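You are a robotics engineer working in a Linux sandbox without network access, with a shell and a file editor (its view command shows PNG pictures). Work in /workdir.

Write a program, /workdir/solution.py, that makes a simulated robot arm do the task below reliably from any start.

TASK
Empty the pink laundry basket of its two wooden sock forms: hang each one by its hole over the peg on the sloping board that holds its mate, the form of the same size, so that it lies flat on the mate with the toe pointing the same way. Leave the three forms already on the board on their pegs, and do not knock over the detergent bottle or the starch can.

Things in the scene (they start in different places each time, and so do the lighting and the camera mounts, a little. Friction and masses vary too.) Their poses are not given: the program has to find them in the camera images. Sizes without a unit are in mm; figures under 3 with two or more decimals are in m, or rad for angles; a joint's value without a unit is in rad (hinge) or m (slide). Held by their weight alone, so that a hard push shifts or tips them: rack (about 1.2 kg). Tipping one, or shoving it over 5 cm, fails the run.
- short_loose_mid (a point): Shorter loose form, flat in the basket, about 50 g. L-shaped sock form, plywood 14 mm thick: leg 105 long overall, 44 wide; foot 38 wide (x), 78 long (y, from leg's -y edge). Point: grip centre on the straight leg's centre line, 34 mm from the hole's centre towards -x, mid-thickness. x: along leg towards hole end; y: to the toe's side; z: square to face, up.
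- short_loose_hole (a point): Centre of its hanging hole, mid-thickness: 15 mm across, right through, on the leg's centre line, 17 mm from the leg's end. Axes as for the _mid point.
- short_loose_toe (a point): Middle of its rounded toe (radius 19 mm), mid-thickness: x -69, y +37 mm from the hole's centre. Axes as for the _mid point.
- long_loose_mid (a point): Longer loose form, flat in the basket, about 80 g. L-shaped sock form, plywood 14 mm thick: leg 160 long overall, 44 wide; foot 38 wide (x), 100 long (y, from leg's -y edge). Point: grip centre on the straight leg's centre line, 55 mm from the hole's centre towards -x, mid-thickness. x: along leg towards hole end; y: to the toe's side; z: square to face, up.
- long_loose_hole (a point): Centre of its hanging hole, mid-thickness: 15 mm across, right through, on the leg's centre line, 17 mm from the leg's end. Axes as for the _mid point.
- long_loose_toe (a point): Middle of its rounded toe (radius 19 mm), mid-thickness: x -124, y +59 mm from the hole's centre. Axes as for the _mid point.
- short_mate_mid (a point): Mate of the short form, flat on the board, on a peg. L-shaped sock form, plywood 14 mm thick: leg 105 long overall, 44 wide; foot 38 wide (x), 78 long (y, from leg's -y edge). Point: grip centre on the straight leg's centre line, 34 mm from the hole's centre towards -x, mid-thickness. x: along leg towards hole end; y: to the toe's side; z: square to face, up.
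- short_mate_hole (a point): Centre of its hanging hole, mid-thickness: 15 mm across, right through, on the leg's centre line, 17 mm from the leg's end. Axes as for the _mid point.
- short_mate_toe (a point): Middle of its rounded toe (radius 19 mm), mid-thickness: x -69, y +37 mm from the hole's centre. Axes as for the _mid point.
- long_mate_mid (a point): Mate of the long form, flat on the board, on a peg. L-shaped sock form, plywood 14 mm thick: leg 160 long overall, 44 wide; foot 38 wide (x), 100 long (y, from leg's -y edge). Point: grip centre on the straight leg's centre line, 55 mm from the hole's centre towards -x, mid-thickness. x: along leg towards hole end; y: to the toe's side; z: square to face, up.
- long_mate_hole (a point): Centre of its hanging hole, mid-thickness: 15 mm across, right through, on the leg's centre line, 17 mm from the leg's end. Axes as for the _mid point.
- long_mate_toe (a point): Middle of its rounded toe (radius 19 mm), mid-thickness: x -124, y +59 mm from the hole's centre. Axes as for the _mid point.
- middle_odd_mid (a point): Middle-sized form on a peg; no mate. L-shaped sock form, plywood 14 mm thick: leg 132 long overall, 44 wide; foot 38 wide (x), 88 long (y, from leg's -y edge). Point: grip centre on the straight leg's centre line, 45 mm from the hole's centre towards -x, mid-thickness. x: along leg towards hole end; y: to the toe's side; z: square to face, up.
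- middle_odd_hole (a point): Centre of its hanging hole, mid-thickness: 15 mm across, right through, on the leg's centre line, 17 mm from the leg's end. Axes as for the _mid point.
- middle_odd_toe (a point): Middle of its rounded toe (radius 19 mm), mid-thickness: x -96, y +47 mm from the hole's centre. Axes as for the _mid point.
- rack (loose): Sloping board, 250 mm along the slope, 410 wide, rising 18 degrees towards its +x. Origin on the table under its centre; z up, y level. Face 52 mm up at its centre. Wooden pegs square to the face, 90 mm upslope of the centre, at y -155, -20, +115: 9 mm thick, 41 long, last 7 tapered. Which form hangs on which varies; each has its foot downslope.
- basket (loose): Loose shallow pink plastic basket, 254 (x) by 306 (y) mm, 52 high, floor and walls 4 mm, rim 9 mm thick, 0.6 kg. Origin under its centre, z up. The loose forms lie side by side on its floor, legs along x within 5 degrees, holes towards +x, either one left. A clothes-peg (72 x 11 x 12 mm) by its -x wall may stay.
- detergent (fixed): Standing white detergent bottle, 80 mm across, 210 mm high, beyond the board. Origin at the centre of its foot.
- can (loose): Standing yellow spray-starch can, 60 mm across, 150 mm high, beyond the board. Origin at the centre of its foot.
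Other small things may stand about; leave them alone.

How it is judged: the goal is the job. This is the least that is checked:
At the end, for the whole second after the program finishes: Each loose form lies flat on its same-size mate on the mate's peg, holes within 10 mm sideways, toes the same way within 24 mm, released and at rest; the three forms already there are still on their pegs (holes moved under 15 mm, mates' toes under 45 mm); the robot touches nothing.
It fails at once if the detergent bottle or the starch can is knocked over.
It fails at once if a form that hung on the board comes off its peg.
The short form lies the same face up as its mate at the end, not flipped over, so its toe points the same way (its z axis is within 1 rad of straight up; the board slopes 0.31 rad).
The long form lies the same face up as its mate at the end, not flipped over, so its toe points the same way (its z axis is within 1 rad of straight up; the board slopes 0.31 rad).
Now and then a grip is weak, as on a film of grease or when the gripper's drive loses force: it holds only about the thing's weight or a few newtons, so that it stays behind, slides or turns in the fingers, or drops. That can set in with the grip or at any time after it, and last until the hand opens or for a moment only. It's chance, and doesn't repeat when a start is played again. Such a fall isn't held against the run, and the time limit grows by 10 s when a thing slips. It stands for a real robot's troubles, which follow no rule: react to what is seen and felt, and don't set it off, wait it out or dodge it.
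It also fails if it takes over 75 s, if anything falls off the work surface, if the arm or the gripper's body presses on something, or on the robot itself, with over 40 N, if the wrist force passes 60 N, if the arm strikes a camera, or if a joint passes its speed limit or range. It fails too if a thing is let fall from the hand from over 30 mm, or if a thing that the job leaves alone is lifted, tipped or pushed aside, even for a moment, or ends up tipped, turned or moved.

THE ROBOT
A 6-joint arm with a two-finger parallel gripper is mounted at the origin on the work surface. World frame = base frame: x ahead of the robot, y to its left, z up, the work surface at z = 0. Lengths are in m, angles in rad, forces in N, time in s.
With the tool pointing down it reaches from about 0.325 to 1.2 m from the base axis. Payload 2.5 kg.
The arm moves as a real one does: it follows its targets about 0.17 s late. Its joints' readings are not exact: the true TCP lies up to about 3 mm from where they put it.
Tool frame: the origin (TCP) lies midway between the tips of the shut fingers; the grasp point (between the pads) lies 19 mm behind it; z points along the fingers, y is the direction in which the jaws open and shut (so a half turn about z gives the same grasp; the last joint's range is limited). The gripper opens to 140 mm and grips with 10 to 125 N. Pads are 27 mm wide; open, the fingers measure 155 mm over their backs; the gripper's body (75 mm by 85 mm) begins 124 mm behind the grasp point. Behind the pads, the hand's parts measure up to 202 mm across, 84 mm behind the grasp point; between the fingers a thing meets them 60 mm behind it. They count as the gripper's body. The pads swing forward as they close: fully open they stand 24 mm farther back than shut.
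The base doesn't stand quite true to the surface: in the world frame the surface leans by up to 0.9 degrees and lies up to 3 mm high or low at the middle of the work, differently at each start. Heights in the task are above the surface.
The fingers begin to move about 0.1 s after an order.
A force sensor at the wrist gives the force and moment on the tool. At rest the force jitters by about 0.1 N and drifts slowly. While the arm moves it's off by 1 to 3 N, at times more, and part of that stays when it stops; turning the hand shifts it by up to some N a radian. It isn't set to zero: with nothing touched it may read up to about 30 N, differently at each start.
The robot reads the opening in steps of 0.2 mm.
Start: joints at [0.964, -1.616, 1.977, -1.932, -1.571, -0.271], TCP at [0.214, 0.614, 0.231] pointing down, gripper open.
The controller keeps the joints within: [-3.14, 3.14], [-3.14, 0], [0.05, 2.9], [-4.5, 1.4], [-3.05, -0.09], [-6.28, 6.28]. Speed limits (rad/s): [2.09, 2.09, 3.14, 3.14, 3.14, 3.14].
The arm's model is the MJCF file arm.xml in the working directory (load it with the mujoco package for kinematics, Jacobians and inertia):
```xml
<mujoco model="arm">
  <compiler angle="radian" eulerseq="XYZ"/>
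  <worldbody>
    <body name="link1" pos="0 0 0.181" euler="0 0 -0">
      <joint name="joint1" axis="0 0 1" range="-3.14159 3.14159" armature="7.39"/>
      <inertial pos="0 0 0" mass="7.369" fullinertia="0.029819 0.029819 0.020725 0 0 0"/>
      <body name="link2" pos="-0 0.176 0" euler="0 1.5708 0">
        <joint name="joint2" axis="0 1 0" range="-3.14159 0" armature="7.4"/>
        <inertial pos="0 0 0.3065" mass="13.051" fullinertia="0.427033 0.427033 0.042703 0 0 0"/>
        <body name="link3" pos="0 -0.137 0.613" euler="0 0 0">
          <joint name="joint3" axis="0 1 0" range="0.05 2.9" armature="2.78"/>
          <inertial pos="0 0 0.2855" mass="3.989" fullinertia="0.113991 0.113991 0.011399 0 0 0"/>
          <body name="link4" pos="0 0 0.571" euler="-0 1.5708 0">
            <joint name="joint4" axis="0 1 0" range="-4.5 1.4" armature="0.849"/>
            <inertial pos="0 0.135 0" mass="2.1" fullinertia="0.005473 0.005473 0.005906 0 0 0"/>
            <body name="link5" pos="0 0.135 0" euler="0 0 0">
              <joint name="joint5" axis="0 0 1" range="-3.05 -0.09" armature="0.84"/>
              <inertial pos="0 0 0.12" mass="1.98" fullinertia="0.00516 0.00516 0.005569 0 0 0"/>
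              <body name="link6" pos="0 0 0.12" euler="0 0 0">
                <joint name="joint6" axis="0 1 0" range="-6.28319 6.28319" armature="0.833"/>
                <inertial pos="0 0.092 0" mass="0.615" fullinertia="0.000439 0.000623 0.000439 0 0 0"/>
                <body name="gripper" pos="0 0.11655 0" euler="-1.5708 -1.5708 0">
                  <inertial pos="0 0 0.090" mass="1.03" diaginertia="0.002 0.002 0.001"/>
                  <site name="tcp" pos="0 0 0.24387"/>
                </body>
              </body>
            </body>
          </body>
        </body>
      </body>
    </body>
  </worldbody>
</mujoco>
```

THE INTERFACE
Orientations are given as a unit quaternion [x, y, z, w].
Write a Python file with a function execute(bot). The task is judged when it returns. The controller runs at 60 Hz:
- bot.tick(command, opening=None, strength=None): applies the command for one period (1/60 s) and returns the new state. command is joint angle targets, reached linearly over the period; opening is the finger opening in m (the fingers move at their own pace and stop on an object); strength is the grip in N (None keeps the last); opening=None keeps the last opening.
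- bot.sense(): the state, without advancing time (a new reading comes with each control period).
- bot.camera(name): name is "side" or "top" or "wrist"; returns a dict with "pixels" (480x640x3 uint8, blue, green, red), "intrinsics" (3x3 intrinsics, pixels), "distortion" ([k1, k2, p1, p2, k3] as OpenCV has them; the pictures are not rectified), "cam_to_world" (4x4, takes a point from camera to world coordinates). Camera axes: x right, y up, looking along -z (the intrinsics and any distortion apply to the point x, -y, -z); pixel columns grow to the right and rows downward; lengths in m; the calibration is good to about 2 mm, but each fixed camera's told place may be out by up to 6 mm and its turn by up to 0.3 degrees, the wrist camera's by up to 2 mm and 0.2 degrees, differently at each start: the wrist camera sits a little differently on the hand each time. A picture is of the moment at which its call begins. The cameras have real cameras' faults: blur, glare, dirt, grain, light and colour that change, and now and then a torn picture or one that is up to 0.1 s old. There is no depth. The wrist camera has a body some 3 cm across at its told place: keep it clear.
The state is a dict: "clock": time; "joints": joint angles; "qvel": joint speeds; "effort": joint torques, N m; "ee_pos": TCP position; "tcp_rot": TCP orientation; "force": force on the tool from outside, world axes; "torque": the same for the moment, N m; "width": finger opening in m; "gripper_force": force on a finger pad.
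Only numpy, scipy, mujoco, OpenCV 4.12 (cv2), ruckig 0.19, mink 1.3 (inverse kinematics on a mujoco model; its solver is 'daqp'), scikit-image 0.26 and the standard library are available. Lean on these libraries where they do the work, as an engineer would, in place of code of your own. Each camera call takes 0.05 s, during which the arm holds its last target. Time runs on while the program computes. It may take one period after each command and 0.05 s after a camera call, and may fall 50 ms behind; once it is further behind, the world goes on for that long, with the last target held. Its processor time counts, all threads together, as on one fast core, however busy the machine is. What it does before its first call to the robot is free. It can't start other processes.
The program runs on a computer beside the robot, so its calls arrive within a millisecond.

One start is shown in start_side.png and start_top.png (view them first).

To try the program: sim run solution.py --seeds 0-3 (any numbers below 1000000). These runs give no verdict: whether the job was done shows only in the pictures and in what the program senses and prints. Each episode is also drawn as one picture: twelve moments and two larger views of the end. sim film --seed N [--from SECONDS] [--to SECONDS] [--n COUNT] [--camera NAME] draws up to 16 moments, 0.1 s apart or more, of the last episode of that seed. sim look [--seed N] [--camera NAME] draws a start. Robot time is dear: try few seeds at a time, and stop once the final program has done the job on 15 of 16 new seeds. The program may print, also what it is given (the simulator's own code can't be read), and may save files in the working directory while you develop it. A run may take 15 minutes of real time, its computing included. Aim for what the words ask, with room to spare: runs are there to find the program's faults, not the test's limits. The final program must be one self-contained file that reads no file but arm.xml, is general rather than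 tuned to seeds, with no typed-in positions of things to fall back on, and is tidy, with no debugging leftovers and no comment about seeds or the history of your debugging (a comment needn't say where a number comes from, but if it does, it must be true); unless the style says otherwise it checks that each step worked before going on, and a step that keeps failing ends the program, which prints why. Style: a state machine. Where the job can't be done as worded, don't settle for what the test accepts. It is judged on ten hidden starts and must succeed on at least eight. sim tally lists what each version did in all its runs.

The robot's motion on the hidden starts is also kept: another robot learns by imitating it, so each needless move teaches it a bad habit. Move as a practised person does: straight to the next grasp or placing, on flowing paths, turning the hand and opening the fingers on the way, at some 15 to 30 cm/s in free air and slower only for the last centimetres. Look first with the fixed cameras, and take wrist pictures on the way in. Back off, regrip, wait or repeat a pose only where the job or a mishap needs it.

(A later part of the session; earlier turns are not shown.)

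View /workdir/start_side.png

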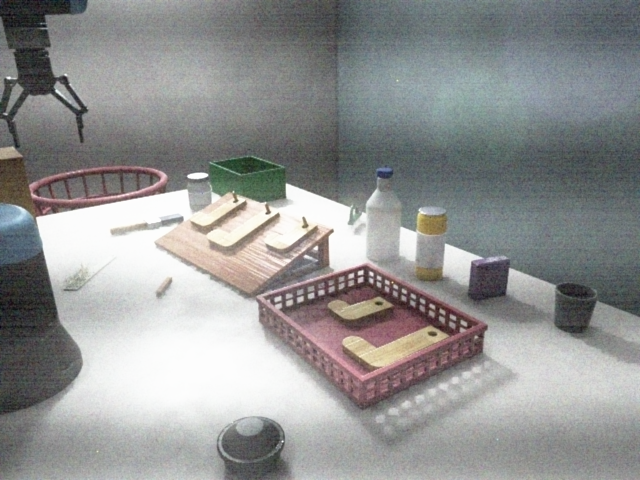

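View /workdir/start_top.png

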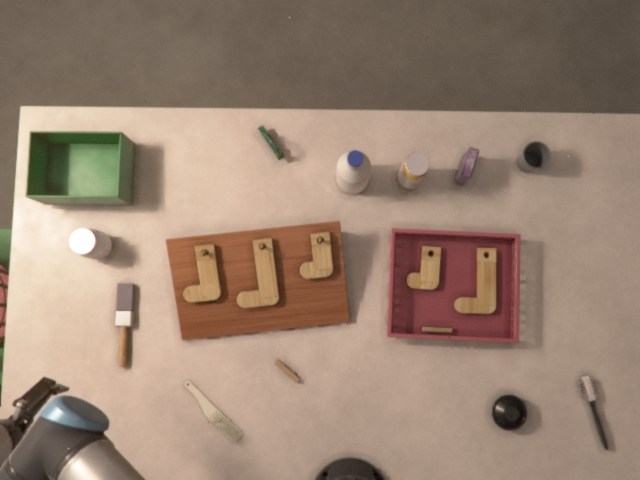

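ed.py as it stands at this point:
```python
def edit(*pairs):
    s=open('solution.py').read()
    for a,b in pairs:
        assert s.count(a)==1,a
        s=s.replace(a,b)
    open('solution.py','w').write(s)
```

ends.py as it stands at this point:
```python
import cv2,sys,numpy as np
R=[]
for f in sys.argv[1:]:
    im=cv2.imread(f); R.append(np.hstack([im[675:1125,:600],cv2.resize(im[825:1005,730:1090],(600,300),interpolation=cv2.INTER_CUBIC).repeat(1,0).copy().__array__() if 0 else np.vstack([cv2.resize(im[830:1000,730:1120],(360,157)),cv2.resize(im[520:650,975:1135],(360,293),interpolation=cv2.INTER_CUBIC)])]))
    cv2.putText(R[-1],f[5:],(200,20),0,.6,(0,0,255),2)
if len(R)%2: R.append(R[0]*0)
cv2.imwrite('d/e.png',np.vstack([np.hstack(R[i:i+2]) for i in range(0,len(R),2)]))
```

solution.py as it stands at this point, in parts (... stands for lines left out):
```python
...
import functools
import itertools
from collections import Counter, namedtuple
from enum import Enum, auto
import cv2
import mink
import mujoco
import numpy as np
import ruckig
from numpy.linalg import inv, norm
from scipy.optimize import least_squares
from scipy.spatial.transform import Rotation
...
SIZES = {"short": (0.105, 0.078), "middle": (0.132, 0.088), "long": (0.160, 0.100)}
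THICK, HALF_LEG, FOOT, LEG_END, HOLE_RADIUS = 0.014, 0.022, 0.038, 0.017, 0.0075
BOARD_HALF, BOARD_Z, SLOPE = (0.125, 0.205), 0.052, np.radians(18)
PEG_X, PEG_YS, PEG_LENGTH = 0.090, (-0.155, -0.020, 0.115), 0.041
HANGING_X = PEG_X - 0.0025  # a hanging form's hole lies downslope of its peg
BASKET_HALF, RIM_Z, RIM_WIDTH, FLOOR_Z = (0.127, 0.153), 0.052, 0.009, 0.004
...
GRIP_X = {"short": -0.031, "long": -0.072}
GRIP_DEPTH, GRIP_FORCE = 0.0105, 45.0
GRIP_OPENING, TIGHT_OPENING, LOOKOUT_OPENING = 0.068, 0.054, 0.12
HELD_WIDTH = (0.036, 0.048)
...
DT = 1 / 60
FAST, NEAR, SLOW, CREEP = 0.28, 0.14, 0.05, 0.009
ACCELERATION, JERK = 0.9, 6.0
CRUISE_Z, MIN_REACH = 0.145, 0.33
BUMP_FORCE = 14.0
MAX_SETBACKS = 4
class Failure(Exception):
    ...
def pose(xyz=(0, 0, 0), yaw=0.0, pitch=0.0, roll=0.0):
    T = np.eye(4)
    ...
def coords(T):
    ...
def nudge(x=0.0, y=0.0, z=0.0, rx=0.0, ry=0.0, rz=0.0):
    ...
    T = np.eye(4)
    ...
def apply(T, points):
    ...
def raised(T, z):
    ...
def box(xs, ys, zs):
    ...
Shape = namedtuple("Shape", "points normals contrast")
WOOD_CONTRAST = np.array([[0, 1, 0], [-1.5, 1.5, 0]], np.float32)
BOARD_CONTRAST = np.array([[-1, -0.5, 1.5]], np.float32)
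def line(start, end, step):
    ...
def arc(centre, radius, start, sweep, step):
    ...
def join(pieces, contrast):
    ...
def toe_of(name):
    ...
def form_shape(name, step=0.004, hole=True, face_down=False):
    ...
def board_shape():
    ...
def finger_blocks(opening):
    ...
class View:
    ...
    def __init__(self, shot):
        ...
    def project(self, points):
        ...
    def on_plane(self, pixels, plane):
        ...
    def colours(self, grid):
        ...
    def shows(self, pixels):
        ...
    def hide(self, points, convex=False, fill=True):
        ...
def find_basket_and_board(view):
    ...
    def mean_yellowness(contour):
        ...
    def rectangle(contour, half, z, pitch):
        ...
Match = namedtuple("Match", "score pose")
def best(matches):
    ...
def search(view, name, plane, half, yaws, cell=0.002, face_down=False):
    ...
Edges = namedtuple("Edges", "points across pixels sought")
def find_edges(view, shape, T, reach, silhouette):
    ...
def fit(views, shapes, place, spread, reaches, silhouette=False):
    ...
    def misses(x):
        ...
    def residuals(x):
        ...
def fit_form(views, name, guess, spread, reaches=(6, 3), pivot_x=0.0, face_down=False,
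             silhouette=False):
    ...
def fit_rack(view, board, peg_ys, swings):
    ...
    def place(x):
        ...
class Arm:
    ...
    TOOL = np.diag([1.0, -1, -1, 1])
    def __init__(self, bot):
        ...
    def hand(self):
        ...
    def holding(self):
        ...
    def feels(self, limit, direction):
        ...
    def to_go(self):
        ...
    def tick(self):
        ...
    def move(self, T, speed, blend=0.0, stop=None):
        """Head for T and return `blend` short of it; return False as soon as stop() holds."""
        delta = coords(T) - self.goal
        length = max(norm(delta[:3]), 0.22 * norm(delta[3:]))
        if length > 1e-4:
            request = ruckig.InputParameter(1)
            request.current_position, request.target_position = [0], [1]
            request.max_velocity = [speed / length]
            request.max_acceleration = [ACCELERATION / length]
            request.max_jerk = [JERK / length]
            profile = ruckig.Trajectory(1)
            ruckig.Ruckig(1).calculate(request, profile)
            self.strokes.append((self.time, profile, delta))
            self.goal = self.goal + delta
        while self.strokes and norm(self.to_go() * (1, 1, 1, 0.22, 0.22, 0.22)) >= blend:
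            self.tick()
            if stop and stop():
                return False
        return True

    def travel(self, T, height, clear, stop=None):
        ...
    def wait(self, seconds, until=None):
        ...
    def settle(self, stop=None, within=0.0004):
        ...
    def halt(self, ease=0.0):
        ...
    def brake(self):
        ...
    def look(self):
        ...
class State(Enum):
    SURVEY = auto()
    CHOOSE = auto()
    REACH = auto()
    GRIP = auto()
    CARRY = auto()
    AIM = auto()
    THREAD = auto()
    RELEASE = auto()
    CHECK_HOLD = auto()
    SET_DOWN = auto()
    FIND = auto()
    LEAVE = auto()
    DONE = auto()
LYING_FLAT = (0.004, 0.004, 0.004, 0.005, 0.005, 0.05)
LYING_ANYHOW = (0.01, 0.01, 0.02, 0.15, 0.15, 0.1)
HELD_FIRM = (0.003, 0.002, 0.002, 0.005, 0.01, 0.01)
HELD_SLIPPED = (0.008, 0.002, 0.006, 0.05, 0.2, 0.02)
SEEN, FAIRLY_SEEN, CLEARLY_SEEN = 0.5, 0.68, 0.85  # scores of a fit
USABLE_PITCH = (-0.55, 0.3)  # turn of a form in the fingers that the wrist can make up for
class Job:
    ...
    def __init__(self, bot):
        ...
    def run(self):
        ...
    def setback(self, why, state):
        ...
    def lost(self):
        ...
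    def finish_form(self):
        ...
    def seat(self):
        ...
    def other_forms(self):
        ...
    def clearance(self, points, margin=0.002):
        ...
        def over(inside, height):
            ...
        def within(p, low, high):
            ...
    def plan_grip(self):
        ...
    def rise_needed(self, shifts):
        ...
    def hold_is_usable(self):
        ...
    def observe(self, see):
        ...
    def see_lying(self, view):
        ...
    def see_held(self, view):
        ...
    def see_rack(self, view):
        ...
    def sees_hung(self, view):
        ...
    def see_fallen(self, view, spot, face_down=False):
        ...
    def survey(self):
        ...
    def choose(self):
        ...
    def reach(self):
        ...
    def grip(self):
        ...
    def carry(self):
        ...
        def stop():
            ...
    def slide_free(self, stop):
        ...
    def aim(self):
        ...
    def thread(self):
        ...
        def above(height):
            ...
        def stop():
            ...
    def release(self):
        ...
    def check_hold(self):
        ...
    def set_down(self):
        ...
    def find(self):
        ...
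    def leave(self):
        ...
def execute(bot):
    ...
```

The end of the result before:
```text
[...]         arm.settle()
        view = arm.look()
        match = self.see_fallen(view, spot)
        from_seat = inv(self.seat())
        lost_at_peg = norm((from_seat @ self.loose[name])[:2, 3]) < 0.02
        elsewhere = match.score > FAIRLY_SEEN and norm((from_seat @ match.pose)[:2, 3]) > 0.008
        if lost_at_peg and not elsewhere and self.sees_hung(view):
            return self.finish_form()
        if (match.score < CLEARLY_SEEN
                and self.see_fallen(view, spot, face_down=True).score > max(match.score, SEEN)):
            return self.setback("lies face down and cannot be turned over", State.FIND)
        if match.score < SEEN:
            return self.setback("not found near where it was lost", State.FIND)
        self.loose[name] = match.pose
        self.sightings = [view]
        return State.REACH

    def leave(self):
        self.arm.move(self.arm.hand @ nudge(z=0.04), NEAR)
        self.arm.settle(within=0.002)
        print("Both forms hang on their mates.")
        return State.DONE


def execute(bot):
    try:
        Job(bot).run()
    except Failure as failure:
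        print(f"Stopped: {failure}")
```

```bash
cd /workdir; python - <<'E'
from ed import edit
edit(('''        delta = coords(T) - self.goal
''','''        delta = coords(T) - self.goal
        if abs(delta[3]) > 1.5 * np.pi:  # a small turn across the +-180 degree seam
            delta[3] -= np.copysign(2 * np.pi, delta[3])
'''))
E
sim run solution.py --seeds 1000-1007; python ends.py pics/film_*_100[0-7].png
```

View /workdir/d/e.png

```text
seed 1000: ran (21.27 s)
  peaks (forces smoothed over 0.04 s; joint_speed as a share of its limit): {'wrist_N': 10.41, 'joint_speed': 0.33}
  printed:
    Both forms hang on their mates.
seed 1001: ran (21.95 s)
  peaks (forces smoothed over 0.04 s; joint_speed as a share of its limit): {'wrist_N': 9.84, 'joint_speed': 0.33}
  printed:
    Both forms hang on their mates.
seed 1002: ran (25.97 s)
  peaks (forces smoothed over 0.04 s; joint_speed as a share of its limit): {'wrist_N': 10.42, 'joint_speed': 0.33}
  printed:
    6.0 s: long form: stayed behind
    Both forms hang on their mates.
seed 1003: ran (20.93 s)
  peaks (forces smoothed over 0.04 s; joint_speed as a share of its limit): {'wrist_N': 11.13, 'joint_speed': 0.34}
  printed:
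    Both forms hang on their mates.
seed 1004: ran (21.55 s)
  peaks (forces smoothed over 0.04 s; joint_speed as a share of its limit): {'wrist_N': 10.3, 'joint_speed': 0.33}
  printed:
    Both forms hang on their mates.
seed 1005: ran (21.4 s)
  peaks (forces smoothed over 0.04 s; joint_speed as a share of its limit): {'wrist_N': 12.38, 'joint_speed': 0.35}
  printed:
    Both forms hang on their mates.
seed 1006: ran (22.75 s)
  peaks (forces smoothed over 0.04 s; joint_speed as a share of its limit): {'wrist_N': 11.44, 'joint_speed': 0.32}
  printed:
    Both forms hang on their mates.
seed 1007: ran (22.35 s)
  peaks (forces smoothed over 0.04 s; joint_speed as a share of its limit): {'wrist_N': 11.7, 'joint_speed': 0.34}
  printed:
    Both forms hang on their mates.
seed 1000 drawn, picture: /workdir/pics/film_36_1000.png
seed 1001 drawn, picture: /workdir/pics/film_36_1001.png
seed 1002 drawn, picture: /workdir/pics/film_36_1002.png
seed 1003 drawn, picture: /workdir/pics/film_36_1003.png
seed 1004 drawn, picture: /workdir/pics/film_36_1004.png
seed 1005 drawn, picture: /workdir/pics/film_36_1005.png
seed 1006 drawn, picture: /workdir/pics/film_36_1006.png
seed 1007 drawn, picture: /workdir/pics/film_36_1007.png
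8 run
```

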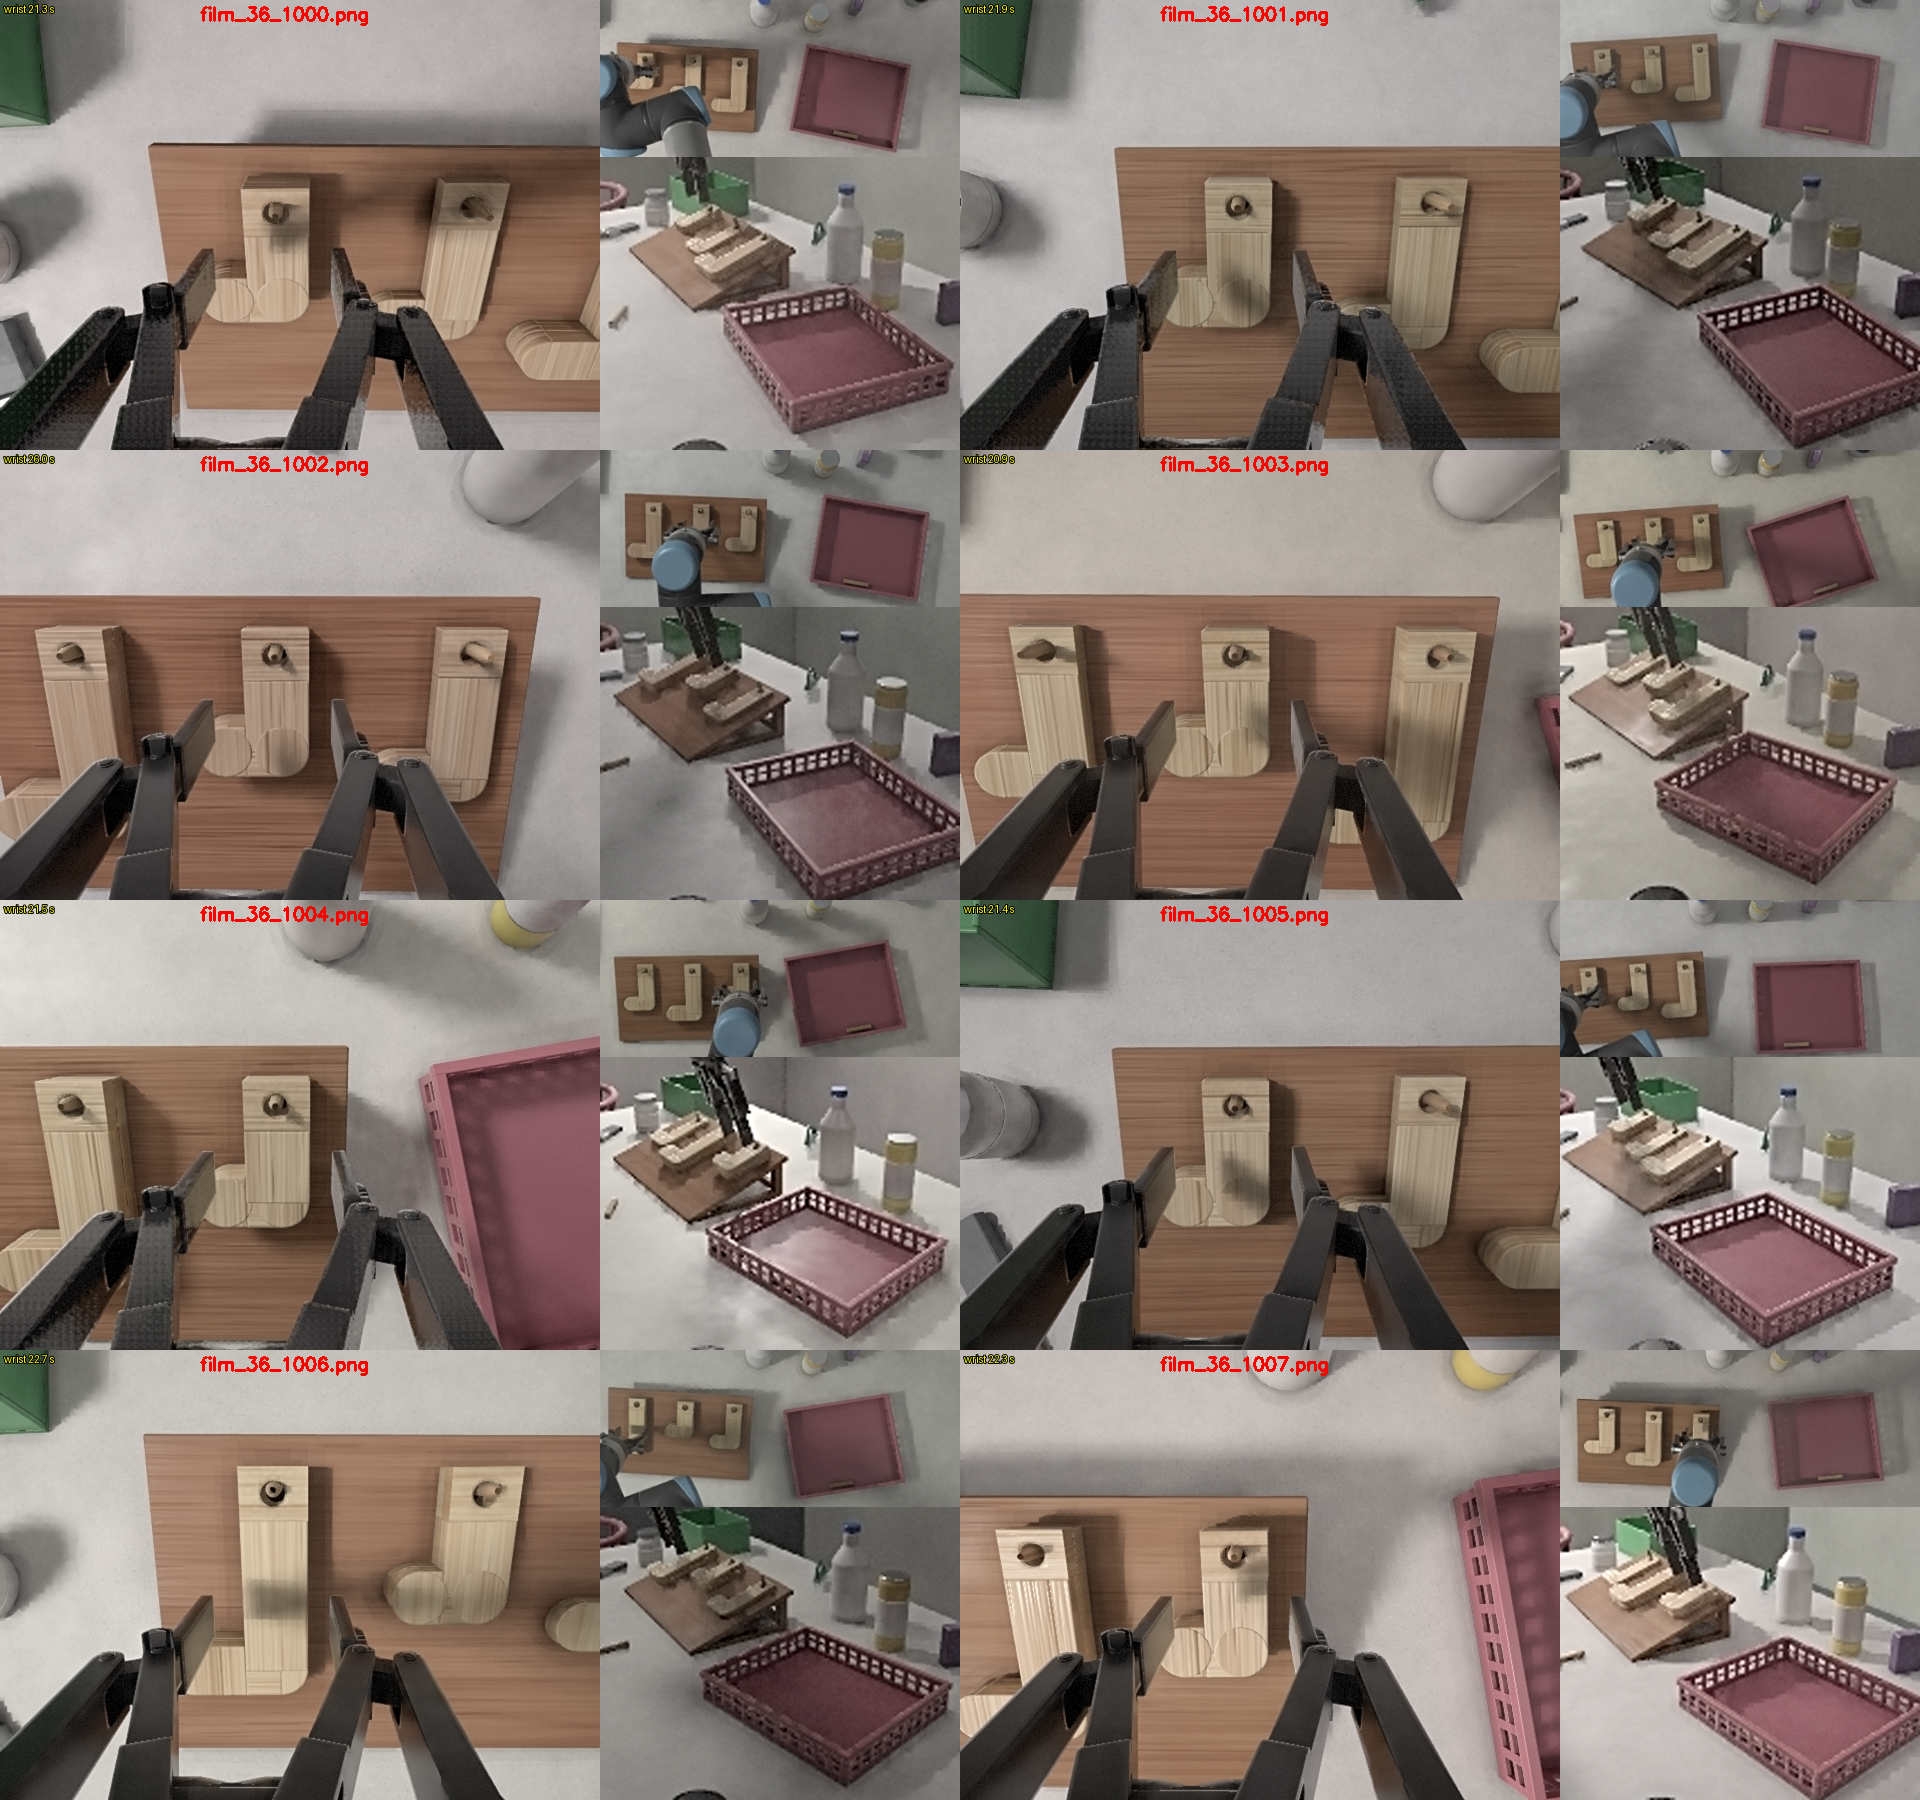

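```bash
cd /workdir; sim run solution.py --seeds 1008-1015; python ends.py pics/film_*_100[89].png pics/film_*_101[0-5].png; sim tally | tail -2
```

View /workdir/d/e.png

```text
seed 1008: ran (21.47 s)
  peaks (forces smoothed over 0.04 s; joint_speed as a share of its limit): {'wrist_N': 11.51, 'joint_speed': 0.32}
  printed:
    Both forms hang on their mates.
seed 1009: ran (21.85 s)
  peaks (forces smoothed over 0.04 s; joint_speed as a share of its limit): {'wrist_N': 11.31, 'joint_speed': 0.34}
  printed:
    Both forms hang on their mates.
seed 1010: ran (22.05 s)
  peaks (forces smoothed over 0.04 s; joint_speed as a share of its limit): {'wrist_N': 11.15, 'joint_speed': 0.37}
  printed:
    Both forms hang on their mates.
seed 1011: ran (21.65 s)
  peaks (forces smoothed over 0.04 s; joint_speed as a share of its limit): {'wrist_N': 11.98, 'joint_speed': 0.32}
  printed:
    Both forms hang on their mates.
seed 1012: ran (21.63 s)
  peaks (forces smoothed over 0.04 s; joint_speed as a share of its limit): {'wrist_N': 13.5, 'joint_speed': 0.35}
  printed:
    Both forms hang on their mates.
seed 1013: ran (25.67 s)
  peaks (forces smoothed over 0.04 s; joint_speed as a share of its limit): {'wrist_N': 11.65, 'joint_speed': 0.34}
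  printed:
    16.4 s: short form: stayed behind
    Both forms hang on their mates.
seed 1014: ran (21.53 s)
  peaks (forces smoothed over 0.04 s; joint_speed as a share of its limit): {'wrist_N': 10.9, 'joint_speed': 0.32}
  printed:
    Both forms hang on their mates.
seed 1015: ran (21.28 s, 0.05 s of it while the program computed)
  peaks (forces smoothed over 0.04 s; joint_speed as a share of its limit): {'wrist_N': 11.68, 'joint_speed': 0.33}
  printed:
    Both forms hang on their mates.
seed 1008 drawn, picture: /workdir/pics/film_44_1008.png
seed 1009 drawn, picture: /workdir/pics/film_44_1009.png
seed 1010 drawn, picture: /workdir/pics/film_44_1010.png
seed 1011 drawn, picture: /workdir/pics/film_44_1011.png
seed 1012 drawn, picture: /workdir/pics/film_44_1012.png
seed 1013 drawn, picture: /workdir/pics/film_44_1013.png
seed 1014 drawn, picture: /workdir/pics/film_44_1014.png
seed 1015 drawn, picture: /workdir/pics/film_44_1015.png
8 run
version 7, dev.py: 3 runs, on seeds 14-16; peak wrist force 15 N, highest fall 0 mm, largest shift of a thing to be left alone 1 mm
version 8, solution.py as it stands: 16 runs, on seeds 1000-1015; peak wrist force 14 N, highest fall 23 mm, largest shift of a thing to be left alone 1 mm
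```

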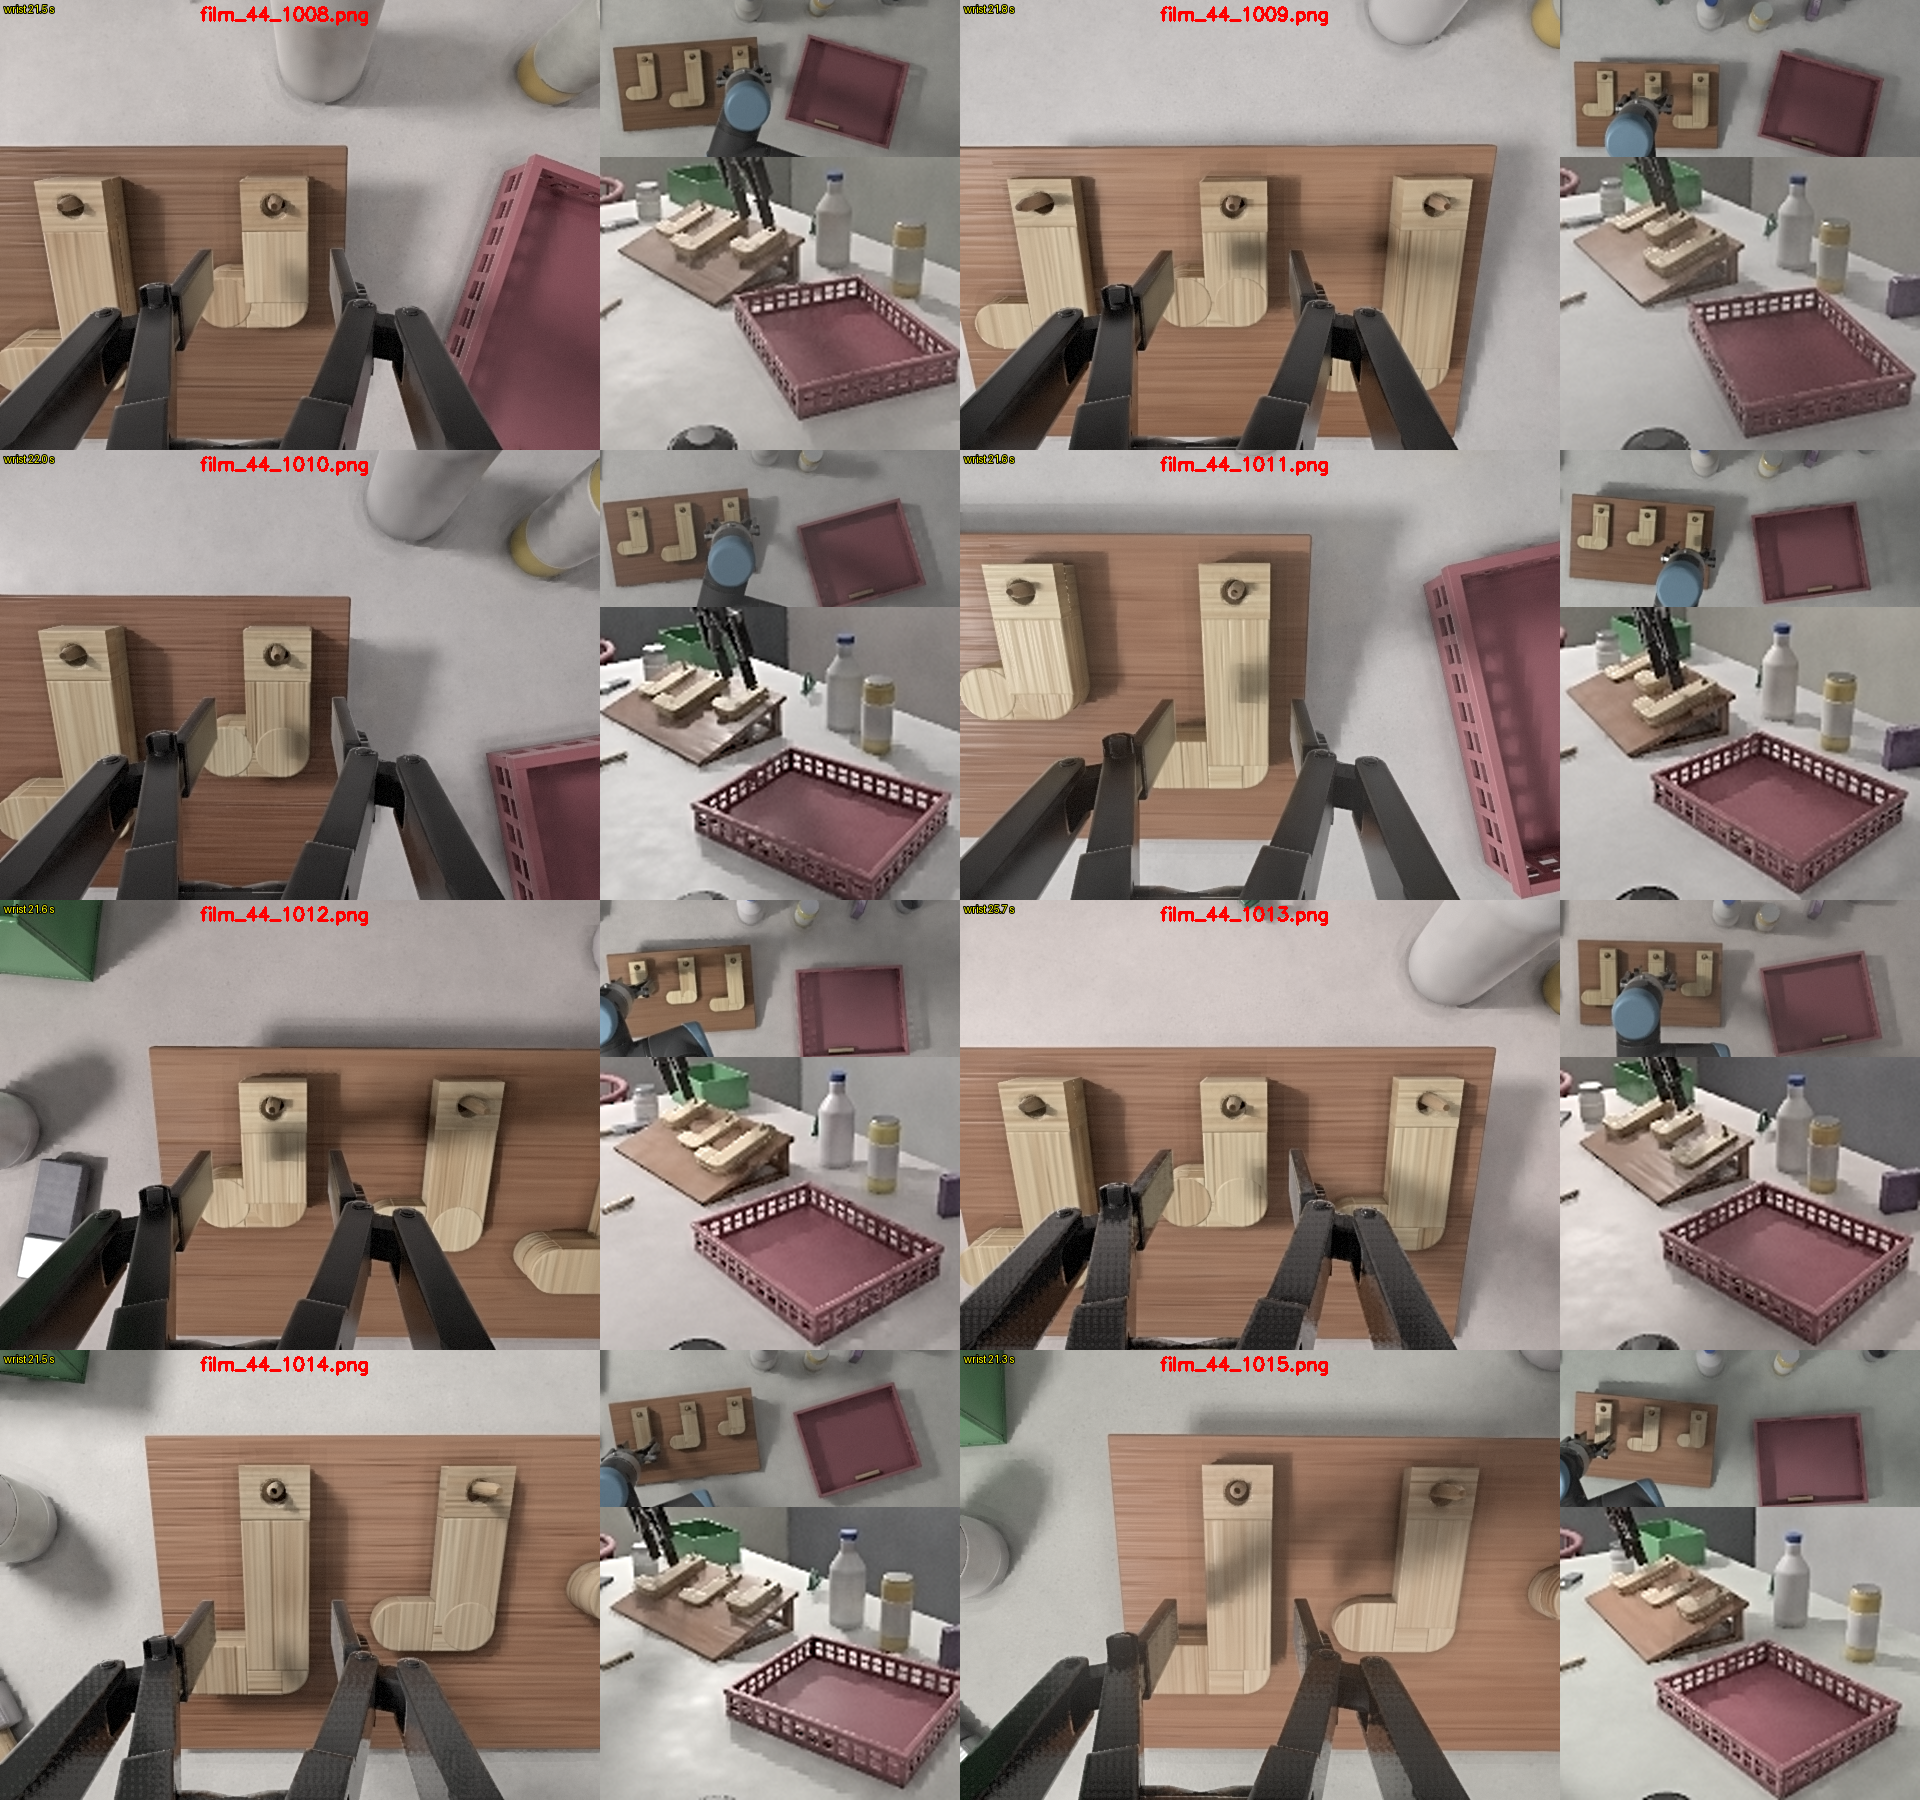

